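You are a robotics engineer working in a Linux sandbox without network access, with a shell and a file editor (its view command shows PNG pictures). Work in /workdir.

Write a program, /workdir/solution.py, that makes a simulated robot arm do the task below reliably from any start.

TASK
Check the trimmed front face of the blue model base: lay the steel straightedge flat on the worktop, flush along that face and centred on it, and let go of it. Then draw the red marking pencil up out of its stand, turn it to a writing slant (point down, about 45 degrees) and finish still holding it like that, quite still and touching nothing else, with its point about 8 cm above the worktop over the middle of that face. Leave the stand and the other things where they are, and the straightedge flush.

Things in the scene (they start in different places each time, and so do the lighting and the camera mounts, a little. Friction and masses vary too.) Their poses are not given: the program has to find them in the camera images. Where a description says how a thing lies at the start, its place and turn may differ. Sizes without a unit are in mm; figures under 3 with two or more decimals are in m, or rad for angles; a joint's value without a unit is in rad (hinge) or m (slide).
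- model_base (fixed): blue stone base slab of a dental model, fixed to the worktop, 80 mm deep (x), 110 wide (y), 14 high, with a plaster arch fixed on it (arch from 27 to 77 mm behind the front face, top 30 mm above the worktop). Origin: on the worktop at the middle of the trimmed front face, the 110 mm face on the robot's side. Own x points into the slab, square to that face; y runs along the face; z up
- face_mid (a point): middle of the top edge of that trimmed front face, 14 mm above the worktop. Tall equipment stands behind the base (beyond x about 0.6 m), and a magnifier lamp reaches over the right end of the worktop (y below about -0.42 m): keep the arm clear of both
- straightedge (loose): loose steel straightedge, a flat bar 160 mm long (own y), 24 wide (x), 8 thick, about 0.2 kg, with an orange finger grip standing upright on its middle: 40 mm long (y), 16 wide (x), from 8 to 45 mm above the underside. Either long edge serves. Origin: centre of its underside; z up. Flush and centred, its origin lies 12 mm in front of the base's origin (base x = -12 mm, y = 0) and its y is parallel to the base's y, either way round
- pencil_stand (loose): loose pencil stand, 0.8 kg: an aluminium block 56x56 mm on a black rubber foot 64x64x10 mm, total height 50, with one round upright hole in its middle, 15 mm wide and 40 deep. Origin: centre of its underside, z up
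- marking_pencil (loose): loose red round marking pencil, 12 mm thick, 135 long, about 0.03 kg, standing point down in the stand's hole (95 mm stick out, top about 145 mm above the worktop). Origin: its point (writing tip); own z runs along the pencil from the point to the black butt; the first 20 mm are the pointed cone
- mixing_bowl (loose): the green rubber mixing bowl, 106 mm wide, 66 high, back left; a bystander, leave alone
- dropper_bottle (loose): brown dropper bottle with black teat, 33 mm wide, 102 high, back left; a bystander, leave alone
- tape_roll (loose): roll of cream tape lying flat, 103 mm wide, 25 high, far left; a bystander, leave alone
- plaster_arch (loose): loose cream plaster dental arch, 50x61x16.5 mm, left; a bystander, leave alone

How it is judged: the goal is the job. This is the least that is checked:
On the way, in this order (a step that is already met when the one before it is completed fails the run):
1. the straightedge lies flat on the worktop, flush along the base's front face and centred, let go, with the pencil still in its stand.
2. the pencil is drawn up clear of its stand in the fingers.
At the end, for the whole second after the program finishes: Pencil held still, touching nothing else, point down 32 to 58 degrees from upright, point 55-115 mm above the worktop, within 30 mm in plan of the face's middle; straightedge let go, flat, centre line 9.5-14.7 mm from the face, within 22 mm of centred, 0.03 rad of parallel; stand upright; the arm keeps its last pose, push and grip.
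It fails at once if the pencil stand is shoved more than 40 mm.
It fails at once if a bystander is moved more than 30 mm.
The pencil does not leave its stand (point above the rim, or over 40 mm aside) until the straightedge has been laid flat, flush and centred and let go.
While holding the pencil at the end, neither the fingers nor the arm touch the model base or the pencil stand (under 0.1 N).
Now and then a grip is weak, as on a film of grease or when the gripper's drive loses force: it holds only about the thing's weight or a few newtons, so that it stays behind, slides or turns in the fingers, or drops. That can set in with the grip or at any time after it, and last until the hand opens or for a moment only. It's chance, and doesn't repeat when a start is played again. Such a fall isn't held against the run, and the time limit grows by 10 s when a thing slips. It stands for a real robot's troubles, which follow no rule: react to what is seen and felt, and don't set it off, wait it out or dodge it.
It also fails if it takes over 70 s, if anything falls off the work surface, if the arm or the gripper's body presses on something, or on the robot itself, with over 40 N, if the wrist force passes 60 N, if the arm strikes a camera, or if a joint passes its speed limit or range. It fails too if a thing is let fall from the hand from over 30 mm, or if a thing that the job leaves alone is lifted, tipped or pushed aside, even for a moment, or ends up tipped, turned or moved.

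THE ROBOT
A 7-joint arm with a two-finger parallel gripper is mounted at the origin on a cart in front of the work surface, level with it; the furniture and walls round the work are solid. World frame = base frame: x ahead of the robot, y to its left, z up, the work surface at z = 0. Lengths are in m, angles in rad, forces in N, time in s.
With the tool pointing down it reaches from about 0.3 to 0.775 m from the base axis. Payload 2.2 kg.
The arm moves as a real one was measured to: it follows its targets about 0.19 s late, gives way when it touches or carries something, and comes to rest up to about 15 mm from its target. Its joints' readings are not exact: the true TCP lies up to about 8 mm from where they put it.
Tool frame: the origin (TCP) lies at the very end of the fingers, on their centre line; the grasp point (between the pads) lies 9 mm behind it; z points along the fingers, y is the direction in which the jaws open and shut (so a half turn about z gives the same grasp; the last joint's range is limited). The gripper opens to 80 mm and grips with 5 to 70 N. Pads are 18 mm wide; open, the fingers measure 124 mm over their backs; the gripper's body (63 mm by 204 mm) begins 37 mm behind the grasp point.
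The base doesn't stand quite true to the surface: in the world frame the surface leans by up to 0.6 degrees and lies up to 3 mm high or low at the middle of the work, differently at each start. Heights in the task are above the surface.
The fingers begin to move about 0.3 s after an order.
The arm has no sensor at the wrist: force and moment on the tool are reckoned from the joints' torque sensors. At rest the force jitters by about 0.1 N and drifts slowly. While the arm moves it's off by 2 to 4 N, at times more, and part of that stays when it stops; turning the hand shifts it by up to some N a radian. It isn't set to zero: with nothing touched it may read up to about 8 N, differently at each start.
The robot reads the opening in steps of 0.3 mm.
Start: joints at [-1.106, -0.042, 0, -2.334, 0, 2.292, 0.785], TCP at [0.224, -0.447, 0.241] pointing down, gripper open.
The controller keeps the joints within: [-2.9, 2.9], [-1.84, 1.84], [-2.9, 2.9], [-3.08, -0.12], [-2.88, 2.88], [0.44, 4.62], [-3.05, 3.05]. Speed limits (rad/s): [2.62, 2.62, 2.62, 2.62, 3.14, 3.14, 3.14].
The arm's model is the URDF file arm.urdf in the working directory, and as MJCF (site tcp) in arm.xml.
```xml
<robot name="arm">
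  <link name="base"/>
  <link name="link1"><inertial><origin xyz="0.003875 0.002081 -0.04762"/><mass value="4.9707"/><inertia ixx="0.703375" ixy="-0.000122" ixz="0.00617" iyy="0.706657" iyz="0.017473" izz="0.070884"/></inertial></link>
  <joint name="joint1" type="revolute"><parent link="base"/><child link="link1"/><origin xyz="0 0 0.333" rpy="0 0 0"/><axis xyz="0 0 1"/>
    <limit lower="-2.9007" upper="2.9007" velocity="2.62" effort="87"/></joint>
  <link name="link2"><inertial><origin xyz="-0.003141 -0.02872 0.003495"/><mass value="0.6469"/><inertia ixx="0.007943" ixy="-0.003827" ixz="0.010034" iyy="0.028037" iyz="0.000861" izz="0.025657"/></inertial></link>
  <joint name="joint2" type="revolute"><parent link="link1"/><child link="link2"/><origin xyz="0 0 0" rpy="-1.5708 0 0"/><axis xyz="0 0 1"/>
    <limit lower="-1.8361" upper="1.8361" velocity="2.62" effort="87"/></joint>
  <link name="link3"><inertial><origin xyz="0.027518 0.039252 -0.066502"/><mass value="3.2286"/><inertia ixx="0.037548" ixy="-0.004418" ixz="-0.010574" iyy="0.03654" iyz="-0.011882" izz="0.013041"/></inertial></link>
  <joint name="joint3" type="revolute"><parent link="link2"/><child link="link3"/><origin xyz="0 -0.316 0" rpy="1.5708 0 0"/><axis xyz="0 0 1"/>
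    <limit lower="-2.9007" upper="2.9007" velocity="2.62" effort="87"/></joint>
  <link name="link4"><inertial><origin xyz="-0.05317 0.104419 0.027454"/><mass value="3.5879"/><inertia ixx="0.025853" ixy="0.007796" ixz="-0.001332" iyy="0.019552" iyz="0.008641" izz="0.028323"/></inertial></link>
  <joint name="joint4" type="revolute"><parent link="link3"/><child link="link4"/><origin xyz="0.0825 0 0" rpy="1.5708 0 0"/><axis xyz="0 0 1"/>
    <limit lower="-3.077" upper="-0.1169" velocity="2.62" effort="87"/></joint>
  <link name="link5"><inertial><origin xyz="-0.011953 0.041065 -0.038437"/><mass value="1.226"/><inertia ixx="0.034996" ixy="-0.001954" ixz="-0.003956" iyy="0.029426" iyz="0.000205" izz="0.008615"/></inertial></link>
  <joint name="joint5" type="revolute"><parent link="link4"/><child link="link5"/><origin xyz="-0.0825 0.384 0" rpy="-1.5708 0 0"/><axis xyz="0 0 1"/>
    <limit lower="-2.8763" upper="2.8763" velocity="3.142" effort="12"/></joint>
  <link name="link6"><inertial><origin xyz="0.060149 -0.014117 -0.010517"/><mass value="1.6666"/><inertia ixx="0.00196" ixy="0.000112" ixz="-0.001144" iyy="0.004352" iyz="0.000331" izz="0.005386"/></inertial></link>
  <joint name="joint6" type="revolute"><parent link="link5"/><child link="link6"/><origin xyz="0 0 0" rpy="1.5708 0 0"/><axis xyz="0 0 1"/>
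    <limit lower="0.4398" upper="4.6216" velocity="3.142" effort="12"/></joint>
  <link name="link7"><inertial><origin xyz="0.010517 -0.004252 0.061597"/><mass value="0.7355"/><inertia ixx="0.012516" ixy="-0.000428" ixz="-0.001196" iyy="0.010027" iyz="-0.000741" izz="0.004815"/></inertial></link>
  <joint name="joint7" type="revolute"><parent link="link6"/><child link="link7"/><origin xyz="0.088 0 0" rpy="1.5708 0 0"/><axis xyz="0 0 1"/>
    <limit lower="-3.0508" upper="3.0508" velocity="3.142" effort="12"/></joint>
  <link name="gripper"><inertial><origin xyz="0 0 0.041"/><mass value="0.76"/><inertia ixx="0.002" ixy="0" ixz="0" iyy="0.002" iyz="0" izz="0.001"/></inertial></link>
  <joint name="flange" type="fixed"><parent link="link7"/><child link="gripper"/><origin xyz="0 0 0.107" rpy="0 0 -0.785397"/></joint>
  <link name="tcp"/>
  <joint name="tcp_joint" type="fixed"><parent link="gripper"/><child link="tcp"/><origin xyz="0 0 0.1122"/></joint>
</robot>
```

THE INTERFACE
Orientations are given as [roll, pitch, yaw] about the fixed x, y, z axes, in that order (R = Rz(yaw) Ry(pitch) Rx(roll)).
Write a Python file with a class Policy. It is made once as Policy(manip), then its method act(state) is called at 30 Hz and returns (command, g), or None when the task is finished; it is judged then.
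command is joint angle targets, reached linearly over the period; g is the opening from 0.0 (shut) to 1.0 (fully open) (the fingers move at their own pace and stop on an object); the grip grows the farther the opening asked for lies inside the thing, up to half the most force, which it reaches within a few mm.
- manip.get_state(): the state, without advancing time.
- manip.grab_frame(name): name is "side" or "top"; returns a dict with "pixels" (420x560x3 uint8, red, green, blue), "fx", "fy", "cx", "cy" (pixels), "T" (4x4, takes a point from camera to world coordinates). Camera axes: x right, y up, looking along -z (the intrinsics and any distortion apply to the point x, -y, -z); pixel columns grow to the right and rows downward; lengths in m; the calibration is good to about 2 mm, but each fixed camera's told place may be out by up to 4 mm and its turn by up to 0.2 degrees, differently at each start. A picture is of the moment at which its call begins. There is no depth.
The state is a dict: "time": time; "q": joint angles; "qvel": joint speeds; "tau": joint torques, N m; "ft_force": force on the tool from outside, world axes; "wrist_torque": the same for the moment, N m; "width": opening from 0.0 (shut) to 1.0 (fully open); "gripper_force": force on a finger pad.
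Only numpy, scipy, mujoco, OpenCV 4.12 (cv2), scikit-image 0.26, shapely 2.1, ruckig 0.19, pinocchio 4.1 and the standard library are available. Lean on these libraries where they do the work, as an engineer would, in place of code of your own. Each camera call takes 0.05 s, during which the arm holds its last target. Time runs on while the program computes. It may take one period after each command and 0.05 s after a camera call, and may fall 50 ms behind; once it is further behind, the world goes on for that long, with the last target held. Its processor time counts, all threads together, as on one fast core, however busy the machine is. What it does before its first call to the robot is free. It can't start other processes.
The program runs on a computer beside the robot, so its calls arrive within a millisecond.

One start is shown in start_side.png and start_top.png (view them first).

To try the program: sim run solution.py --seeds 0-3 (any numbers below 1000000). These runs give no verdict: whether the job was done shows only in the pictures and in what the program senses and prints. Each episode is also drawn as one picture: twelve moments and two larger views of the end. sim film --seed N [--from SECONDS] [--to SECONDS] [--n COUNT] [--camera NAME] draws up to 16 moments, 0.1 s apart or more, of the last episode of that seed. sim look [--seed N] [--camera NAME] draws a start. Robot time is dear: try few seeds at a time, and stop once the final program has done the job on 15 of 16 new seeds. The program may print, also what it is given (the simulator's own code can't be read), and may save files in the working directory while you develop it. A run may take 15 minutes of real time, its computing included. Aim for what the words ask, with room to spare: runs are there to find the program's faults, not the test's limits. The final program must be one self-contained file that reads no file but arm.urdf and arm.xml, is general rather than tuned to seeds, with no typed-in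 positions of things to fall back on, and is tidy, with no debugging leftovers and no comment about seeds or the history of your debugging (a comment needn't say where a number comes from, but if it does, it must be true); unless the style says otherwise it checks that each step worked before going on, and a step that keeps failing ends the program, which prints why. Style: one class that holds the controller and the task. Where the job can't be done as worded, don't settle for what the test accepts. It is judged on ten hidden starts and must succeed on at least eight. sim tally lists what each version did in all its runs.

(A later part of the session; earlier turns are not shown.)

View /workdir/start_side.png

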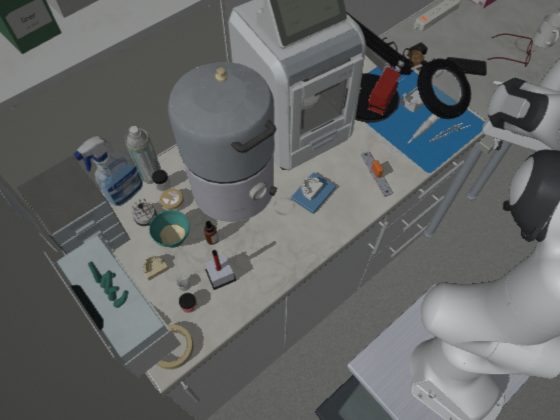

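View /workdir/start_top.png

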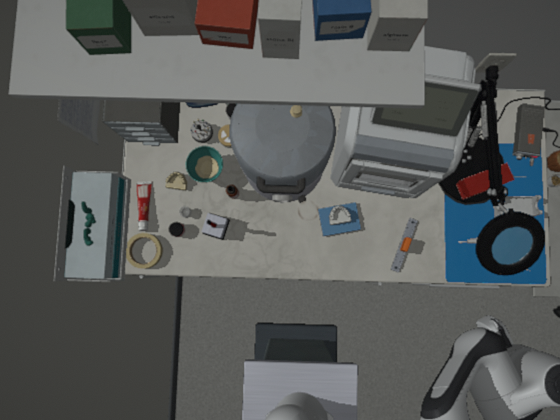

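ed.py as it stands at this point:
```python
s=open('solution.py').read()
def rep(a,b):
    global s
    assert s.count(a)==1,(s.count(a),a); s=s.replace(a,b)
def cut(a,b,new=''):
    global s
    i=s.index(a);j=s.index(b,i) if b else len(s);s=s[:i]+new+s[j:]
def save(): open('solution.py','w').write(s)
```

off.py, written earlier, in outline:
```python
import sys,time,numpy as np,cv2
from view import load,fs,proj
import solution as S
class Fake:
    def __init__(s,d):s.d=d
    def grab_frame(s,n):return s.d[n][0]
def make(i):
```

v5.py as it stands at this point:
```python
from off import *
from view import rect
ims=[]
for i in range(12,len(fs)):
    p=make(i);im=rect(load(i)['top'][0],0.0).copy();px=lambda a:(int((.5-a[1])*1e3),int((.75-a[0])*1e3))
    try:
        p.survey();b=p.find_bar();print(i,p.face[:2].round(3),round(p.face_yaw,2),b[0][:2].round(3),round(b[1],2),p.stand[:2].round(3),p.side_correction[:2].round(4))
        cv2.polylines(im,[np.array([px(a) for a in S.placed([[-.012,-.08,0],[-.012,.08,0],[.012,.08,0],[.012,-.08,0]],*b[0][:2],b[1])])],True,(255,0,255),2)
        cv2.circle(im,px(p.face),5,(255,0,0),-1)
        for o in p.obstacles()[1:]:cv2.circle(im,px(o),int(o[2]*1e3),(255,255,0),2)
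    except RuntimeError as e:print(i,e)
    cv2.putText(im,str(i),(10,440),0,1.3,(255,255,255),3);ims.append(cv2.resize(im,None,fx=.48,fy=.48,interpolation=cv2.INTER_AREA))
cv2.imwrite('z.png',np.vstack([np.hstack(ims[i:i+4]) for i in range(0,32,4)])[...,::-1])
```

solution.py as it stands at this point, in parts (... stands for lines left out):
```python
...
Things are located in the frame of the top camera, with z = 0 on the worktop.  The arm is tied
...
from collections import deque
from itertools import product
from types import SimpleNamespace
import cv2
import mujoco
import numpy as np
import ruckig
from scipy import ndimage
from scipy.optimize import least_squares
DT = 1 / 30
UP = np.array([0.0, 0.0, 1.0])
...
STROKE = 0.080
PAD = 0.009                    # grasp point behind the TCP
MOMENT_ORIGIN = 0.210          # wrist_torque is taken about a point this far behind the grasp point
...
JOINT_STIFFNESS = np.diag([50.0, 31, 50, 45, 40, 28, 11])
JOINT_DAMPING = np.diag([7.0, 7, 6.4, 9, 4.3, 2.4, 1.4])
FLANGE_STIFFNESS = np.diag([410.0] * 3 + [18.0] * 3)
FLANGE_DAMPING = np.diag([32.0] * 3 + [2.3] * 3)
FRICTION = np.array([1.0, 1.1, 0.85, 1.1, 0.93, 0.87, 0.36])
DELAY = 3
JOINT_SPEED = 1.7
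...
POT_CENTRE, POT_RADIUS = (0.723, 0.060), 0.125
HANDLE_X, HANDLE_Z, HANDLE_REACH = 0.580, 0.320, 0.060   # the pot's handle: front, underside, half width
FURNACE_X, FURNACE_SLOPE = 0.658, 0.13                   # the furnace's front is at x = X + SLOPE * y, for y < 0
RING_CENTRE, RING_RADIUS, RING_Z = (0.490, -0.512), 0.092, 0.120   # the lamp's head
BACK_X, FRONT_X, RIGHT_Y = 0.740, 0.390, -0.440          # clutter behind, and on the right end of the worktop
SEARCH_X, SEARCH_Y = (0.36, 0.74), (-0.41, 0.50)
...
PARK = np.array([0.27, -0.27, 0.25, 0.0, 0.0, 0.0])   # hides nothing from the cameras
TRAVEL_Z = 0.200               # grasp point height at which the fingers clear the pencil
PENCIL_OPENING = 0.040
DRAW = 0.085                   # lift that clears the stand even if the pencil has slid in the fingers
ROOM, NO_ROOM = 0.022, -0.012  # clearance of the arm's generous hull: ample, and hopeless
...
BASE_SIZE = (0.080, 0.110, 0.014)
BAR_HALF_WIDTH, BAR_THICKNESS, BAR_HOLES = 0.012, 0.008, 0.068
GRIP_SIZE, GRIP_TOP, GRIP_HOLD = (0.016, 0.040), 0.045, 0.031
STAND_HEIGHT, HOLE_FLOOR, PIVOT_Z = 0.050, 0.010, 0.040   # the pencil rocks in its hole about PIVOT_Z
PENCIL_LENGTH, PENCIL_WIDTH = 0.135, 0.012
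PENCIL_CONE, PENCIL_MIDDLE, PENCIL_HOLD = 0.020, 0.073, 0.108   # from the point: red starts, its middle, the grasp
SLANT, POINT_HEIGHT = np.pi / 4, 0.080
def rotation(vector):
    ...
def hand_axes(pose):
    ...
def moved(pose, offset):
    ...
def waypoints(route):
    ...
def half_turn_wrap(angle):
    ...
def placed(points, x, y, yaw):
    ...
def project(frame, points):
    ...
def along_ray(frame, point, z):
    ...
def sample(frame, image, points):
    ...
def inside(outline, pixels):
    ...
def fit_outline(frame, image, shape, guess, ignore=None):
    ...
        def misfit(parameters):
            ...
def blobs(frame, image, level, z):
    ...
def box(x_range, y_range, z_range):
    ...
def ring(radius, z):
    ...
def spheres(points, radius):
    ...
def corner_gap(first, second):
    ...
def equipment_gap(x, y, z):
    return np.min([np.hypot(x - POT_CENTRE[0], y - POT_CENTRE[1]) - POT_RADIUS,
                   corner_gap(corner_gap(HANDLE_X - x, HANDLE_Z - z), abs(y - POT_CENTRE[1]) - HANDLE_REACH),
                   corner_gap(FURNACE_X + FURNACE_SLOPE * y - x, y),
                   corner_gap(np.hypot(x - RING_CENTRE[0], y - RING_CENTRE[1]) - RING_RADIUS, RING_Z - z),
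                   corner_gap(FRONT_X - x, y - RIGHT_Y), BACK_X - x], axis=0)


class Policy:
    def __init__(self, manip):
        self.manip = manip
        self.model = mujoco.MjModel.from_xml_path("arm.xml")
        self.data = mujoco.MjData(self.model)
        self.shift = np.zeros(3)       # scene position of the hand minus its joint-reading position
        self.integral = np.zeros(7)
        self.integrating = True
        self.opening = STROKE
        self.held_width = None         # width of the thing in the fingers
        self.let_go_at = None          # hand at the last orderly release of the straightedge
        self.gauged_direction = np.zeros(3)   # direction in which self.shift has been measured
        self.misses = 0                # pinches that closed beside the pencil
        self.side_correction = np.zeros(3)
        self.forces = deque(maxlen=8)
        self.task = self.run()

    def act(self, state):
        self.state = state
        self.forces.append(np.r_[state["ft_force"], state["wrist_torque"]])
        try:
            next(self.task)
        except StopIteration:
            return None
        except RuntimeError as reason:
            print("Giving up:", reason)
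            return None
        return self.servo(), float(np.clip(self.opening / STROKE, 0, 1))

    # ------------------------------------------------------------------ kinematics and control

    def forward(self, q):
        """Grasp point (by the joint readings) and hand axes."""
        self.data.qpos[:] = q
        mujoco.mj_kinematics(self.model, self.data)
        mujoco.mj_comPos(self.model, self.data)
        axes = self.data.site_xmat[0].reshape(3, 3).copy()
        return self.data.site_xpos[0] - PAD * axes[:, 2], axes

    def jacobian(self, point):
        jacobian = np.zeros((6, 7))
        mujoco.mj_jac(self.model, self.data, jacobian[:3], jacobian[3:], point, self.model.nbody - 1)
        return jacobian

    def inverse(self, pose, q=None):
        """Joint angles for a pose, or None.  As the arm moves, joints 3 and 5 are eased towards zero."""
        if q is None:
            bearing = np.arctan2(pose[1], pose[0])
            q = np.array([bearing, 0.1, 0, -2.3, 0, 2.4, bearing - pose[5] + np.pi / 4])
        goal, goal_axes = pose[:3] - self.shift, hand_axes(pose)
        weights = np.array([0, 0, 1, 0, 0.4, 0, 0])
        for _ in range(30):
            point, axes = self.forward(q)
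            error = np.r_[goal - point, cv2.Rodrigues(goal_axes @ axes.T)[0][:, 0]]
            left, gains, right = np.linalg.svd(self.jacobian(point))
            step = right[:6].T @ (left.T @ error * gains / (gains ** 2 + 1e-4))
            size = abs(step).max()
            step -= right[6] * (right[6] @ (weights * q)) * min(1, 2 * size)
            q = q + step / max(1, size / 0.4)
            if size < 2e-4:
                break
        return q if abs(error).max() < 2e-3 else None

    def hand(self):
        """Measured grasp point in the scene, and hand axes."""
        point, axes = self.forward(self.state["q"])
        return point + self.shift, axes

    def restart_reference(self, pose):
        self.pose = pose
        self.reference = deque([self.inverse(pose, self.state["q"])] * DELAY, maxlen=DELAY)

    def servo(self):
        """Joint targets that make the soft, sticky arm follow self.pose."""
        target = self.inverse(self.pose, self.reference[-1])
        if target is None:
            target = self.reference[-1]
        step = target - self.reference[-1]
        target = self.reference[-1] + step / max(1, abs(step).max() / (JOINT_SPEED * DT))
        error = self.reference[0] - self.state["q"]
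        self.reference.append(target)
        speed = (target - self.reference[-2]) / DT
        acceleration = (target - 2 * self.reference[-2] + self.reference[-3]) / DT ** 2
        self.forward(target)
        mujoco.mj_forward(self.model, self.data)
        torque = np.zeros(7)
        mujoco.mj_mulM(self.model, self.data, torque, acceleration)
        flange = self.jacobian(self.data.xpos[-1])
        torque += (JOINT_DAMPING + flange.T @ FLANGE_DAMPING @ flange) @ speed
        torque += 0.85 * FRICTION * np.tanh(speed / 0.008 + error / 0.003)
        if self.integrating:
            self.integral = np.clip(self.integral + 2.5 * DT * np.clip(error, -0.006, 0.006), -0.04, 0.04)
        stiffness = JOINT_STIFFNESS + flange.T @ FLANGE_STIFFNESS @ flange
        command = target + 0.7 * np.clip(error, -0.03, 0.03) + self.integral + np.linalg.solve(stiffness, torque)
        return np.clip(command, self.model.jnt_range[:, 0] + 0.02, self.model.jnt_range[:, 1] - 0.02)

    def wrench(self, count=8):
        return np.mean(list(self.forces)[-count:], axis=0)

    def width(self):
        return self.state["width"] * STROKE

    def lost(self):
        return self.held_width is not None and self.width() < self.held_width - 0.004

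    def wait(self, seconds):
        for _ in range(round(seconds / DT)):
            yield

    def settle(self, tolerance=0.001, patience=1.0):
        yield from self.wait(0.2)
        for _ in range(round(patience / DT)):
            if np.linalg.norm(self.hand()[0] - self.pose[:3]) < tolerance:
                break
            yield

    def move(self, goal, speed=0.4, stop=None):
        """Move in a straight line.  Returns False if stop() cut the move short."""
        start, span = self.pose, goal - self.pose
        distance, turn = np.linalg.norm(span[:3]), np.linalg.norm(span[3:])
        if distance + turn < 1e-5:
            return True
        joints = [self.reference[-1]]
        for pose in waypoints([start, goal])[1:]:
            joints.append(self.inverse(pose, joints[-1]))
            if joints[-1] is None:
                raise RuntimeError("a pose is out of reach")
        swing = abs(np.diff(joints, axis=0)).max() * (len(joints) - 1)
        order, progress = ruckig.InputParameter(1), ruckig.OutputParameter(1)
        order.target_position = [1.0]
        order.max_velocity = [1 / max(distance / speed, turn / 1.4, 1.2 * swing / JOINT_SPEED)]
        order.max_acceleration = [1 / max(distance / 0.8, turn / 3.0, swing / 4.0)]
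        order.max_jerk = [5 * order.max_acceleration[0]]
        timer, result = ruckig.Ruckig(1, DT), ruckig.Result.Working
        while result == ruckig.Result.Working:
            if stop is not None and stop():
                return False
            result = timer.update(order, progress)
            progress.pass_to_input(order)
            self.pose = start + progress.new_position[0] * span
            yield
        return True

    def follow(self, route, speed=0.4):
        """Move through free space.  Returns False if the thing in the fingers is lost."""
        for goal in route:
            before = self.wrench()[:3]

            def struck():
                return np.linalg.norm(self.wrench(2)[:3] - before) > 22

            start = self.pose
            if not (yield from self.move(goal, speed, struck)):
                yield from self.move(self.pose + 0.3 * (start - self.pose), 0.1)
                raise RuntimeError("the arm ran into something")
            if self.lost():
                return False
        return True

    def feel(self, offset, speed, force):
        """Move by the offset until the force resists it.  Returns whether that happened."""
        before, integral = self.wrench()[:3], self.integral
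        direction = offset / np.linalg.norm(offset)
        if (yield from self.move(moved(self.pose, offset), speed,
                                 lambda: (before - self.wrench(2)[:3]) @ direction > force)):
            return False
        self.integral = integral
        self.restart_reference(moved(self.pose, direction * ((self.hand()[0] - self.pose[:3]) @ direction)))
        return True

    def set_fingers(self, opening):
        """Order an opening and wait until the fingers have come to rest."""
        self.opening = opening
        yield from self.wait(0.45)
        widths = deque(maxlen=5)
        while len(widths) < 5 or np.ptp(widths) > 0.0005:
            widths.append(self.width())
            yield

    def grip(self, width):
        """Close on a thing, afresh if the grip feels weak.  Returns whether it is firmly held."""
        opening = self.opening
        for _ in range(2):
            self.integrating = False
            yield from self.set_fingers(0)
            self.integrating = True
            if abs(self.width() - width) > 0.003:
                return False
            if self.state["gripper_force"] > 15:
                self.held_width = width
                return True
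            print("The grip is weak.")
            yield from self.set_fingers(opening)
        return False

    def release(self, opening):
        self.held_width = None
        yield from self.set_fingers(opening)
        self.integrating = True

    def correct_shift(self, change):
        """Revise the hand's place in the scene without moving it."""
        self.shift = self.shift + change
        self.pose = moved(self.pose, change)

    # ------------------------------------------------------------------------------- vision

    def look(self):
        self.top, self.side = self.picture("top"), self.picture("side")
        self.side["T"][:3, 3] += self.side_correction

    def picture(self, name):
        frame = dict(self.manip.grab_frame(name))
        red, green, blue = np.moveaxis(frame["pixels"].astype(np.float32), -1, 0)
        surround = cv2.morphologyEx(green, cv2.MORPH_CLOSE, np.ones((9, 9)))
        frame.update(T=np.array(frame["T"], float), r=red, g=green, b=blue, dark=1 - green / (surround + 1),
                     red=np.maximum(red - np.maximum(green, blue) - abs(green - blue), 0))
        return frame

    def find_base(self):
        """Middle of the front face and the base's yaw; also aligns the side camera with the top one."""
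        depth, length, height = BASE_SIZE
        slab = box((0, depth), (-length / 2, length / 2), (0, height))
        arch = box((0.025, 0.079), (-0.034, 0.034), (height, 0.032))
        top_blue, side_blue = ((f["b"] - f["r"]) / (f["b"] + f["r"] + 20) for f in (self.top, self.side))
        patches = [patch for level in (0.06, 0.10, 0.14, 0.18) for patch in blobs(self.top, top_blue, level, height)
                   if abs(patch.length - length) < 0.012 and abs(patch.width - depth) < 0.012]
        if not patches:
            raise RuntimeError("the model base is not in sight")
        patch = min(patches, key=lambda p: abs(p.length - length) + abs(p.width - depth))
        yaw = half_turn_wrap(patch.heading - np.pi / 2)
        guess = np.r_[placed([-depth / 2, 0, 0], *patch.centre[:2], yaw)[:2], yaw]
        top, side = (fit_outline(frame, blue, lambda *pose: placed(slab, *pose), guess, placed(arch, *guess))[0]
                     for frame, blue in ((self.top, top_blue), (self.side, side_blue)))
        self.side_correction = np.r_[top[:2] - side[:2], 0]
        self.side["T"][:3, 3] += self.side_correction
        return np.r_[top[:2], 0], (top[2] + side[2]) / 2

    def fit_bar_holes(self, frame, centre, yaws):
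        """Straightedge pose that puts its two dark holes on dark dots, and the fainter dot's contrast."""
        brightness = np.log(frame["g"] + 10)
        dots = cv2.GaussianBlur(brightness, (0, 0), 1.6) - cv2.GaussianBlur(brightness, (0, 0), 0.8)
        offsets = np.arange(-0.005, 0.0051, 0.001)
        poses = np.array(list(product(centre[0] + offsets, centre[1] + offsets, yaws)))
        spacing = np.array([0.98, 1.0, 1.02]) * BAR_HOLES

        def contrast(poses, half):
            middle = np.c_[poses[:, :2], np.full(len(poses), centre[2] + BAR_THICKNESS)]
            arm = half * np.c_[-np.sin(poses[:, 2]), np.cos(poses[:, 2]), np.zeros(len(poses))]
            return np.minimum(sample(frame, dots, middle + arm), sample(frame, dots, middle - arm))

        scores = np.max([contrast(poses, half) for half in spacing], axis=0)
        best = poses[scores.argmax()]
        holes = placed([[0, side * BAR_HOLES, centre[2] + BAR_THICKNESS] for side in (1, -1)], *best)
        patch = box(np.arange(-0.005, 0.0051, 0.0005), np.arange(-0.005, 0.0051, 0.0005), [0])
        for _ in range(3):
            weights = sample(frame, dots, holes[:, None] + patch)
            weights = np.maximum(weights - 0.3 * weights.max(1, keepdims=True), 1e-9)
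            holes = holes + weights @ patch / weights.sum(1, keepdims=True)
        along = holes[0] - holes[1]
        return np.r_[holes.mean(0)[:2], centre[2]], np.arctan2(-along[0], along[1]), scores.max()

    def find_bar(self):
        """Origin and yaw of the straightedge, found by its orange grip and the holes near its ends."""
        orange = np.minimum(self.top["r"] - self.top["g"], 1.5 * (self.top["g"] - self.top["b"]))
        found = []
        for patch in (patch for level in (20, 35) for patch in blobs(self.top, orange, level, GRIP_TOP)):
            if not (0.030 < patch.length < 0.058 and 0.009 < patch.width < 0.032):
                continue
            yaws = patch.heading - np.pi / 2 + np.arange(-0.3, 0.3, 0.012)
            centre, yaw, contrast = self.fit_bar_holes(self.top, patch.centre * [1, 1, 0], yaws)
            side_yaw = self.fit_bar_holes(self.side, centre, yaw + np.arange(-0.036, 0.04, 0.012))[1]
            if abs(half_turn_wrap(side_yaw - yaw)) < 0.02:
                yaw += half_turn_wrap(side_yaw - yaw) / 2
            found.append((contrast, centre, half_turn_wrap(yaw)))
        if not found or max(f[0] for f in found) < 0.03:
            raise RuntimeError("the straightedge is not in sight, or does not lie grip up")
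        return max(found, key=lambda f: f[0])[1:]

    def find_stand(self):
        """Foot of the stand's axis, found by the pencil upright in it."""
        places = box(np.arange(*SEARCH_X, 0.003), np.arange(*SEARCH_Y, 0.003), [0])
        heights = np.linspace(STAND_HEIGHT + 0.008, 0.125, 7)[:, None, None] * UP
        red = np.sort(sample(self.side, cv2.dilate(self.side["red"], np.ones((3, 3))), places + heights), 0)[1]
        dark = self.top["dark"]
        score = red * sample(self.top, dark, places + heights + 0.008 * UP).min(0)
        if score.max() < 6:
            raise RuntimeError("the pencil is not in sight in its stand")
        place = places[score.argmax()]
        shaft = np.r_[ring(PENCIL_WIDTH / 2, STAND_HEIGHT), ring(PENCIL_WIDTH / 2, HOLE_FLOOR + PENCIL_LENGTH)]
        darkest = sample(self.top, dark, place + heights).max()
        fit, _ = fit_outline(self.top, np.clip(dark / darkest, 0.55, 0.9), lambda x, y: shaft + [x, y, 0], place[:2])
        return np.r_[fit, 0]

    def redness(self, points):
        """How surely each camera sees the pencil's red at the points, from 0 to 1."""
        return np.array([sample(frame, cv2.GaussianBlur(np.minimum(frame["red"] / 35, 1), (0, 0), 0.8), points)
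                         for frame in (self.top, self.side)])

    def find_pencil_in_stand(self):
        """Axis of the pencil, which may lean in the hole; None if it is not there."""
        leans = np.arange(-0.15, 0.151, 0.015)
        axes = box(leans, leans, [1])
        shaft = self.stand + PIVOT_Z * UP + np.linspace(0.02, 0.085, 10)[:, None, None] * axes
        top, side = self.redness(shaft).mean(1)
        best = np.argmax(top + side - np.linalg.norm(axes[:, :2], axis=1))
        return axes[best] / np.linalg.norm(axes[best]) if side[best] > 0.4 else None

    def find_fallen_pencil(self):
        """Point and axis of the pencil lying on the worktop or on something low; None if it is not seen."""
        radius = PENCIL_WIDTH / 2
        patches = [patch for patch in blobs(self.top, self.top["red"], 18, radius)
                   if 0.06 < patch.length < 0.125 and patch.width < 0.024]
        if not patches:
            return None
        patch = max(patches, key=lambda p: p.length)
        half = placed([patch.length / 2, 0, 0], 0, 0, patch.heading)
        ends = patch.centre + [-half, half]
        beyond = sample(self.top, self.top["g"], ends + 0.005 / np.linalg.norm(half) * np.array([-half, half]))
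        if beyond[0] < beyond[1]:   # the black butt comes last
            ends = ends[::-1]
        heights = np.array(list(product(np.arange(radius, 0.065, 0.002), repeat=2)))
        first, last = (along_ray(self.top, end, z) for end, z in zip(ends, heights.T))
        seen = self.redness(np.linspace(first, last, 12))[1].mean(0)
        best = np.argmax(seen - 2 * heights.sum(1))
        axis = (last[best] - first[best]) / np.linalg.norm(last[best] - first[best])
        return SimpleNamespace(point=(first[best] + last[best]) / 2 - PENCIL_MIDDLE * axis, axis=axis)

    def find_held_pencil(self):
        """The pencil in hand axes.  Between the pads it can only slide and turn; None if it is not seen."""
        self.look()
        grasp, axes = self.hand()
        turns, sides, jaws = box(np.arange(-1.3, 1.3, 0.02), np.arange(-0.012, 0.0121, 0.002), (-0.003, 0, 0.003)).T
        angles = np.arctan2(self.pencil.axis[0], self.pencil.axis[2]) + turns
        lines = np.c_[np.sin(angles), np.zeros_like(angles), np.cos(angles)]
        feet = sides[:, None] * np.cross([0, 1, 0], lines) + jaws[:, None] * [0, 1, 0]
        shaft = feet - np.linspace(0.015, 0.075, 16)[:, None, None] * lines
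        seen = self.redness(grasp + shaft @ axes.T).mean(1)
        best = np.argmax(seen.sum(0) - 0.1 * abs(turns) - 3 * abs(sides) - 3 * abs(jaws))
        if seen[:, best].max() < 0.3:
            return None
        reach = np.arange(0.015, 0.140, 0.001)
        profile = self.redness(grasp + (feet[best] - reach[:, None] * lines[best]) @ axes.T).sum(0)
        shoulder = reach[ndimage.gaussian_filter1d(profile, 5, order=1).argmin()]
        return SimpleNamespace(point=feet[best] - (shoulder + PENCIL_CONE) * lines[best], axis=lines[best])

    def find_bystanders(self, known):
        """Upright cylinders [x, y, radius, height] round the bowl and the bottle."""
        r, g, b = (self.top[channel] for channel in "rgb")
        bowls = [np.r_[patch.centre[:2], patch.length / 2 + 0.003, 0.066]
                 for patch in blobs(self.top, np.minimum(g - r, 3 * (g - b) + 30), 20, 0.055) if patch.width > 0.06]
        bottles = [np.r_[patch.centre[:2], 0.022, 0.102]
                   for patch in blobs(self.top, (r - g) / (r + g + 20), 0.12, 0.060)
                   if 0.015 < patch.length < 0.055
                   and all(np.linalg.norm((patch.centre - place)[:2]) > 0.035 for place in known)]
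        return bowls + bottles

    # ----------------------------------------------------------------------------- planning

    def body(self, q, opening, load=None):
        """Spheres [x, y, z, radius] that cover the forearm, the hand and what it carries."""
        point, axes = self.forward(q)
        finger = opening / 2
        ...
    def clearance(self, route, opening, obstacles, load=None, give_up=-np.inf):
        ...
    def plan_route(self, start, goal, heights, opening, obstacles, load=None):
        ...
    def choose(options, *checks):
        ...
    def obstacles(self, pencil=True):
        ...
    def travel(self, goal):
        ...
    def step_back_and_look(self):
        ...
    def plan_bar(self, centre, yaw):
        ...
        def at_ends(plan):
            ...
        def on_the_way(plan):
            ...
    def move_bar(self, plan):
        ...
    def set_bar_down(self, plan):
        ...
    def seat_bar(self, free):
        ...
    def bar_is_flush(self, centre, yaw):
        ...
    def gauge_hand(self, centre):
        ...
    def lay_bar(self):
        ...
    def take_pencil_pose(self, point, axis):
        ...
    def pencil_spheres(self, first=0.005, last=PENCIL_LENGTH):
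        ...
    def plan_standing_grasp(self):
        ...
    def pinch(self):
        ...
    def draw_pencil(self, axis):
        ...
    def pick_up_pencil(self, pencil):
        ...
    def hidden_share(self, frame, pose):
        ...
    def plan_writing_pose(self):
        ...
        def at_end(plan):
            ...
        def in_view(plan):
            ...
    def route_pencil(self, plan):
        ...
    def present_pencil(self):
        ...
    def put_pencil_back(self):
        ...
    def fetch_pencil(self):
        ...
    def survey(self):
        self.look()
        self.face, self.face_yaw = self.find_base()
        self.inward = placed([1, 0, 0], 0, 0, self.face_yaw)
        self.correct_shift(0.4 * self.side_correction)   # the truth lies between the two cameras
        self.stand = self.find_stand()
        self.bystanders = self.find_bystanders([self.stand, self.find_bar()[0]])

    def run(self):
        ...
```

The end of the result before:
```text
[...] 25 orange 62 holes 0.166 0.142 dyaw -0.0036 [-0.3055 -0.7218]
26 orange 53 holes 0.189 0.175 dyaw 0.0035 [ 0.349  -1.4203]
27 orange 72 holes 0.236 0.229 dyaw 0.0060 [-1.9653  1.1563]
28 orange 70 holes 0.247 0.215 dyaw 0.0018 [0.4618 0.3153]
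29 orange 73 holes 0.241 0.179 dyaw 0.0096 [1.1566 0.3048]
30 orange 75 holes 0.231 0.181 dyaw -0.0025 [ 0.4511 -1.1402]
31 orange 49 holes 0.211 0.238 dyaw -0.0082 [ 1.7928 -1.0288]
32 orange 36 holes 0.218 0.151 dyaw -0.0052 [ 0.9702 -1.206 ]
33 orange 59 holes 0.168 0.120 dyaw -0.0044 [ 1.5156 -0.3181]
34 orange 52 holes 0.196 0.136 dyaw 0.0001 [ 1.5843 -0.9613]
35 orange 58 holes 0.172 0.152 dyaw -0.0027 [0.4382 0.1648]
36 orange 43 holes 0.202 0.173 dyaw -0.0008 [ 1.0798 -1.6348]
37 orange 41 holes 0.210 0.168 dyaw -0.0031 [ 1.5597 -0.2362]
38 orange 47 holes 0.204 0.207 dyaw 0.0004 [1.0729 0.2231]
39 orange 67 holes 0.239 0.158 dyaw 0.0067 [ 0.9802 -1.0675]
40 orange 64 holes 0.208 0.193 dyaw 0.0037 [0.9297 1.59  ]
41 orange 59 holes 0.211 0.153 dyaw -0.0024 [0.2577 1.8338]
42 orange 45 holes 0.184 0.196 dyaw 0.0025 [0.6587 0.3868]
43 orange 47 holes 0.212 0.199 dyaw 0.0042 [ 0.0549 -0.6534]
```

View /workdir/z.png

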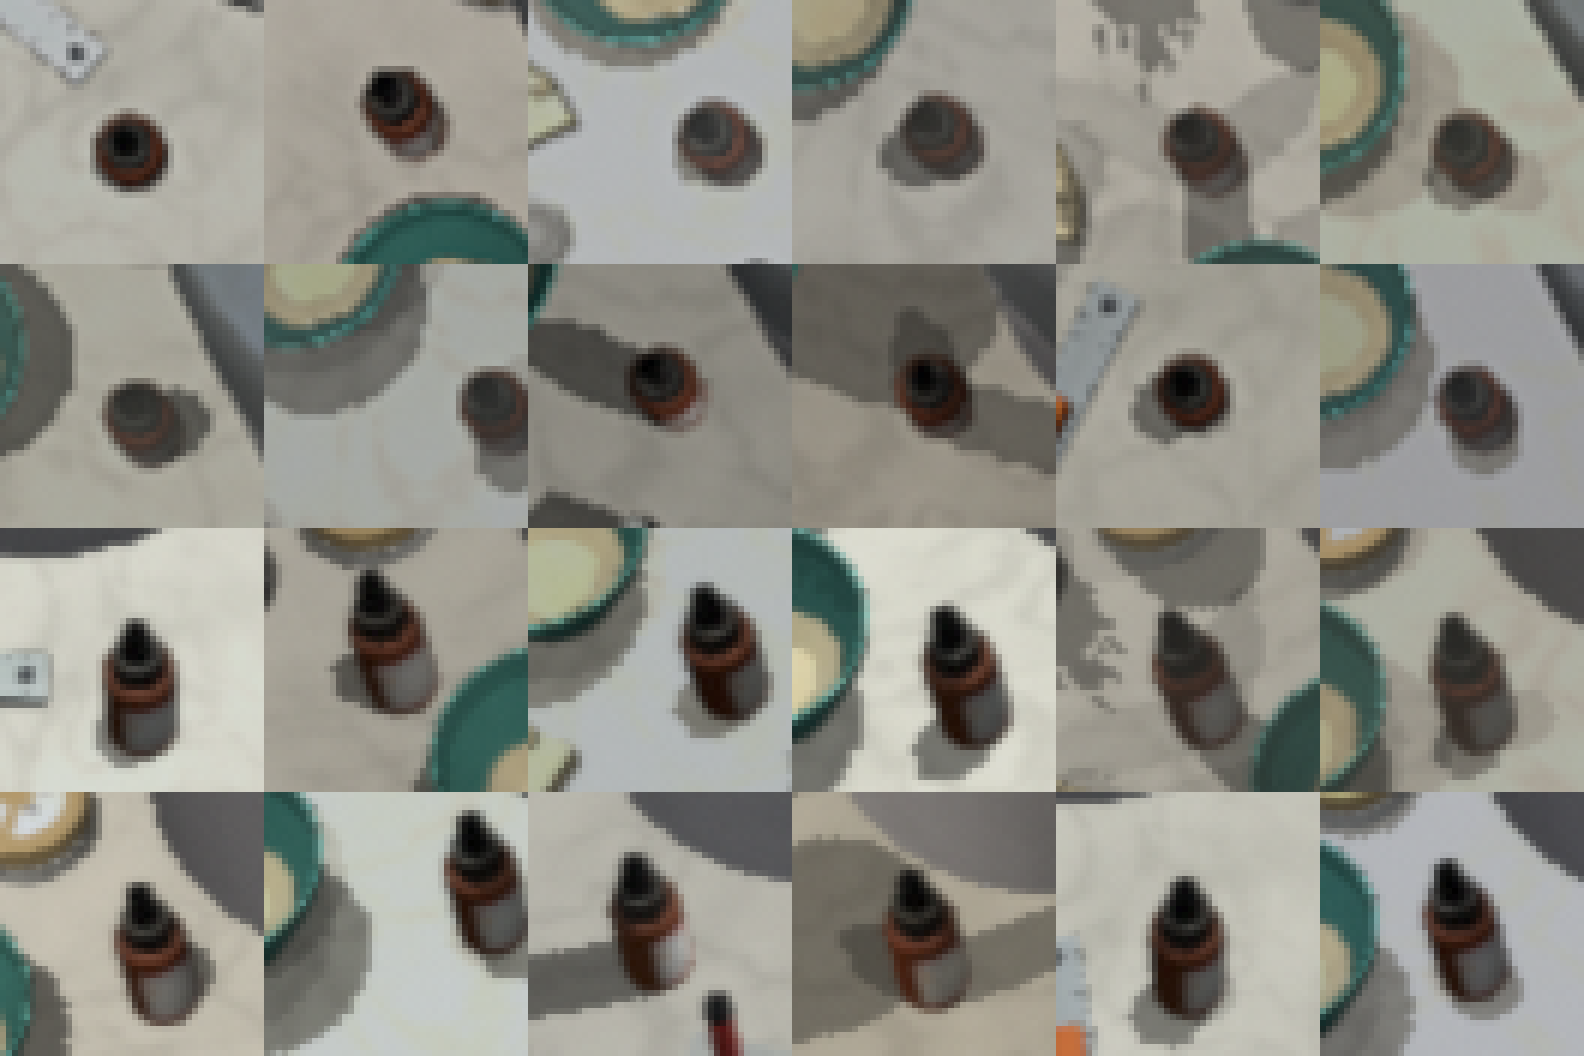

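```bash
cd /workdir; python3 - <<'E'
from ed import rep,cut,save
cut("    def find_bystanders","    # ----------------------------------------------------------------------------- planning",'''    def find_bystanders(self):
        """Upright cylinders [x, y, radius, height] round the bowl, the bottle and any dark pots."""
        r, g, b = (self.top[channel] for channel in "rgb")
        found = [np.r_[patch.centre[:2], 0.056, 0.066]
                 for patch in blobs(self.top, np.minimum(g - r, 3 * (g - b) + 30), 20, 0.060) if patch.width > 0.07]
        places = box(np.arange(*SEARCH_X, 0.003), np.arange(*SEARCH_Y, 0.003), [0])
        places = places[(np.linalg.norm(places - self.stand, axis=1) > 0.045) & (equipment_gap(*places.T) > 0.015)]
        top_dark, side_dark = (np.maximum(1 - f["g"] / np.median(sample(f, f["g"], places)), 0)
                               for f in (self.top, self.side))
        teat = places + np.array([0.065, 0.080, 0.095])[:, None, None] * UP
        shoulder = sample(self.side, self.side["r"] - self.side["g"], places + ring(0.014, 0.050)[::3, None])
        bottle = (sample(self.top, top_dark, teat).mean(0) * sample(self.side, side_dark, teat).min(0)
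                  * np.maximum(shoulder, 0).mean(0))
        found.append(np.r_[places[bottle.argmax(), :2], 0.020, 0.102])
        return found + [np.r_[patch.centre[:2], patch.length / 2, 0.042]
                        for patch in blobs(self.top, top_dark, 0.55, 0.035)
                        if 0.035 < patch.width and patch.length < 0.055
                        and np.linalg.norm((patch.centre - self.stand)[:2]) > 0.05]

''')
rep("self.find_bystanders([self.stand, self.find_bar()[0]])","self.find_bystanders()")
save()
E
sed -i 's/range(12,len(fs))/range(len(fs))/; s/range(0,32,4)/range(0,44,4)/; s/print(i,p.face.*$/pass/; s/;pass$//' v5.py; python3 v5.py; python3 -c "
from off import *
p=make(6);p.look();print(p.find_base(),p.side_correction);c,y=p.find_bar();print(c,y)
print(p.fit_bar_holes(p.side,c,y+np.arange(-.04,.04,.01)))
o=np.minimum(p.top['r'] - p.top['g'], 1.5 * (p.top['g'] - p.top['b']))
for l in(20,35):print([b for b in S.blobs(p.top,o,l,.045) if .03<b.length<.06])
"
```

View /workdir/z.png

```text
(array([0.6876, 0.3169, 0.    ]), np.float64(0.06669509196678043)) [-0.0225  0.0026  0.    ]
[ 0.5171 -0.2752  0.    ] 0.279463761391491
(array([ 0.5294, -0.2661,  0.    ]), np.float64(0.2802390978443513), np.float32(-0.0014211375))
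[namespace(centre=array([ 0.5167, -0.274 ,  0.045 ]), length=0.040319059044122696, width=0.015178925357758999, heading=np.float64(1.8925428715204844))]
[namespace(centre=array([ 0.5163, -0.2741,  0.045 ]), length=0.03741558641195297, width=0.012572232633829117, heading=np.float64(1.8766753915611425))]
```

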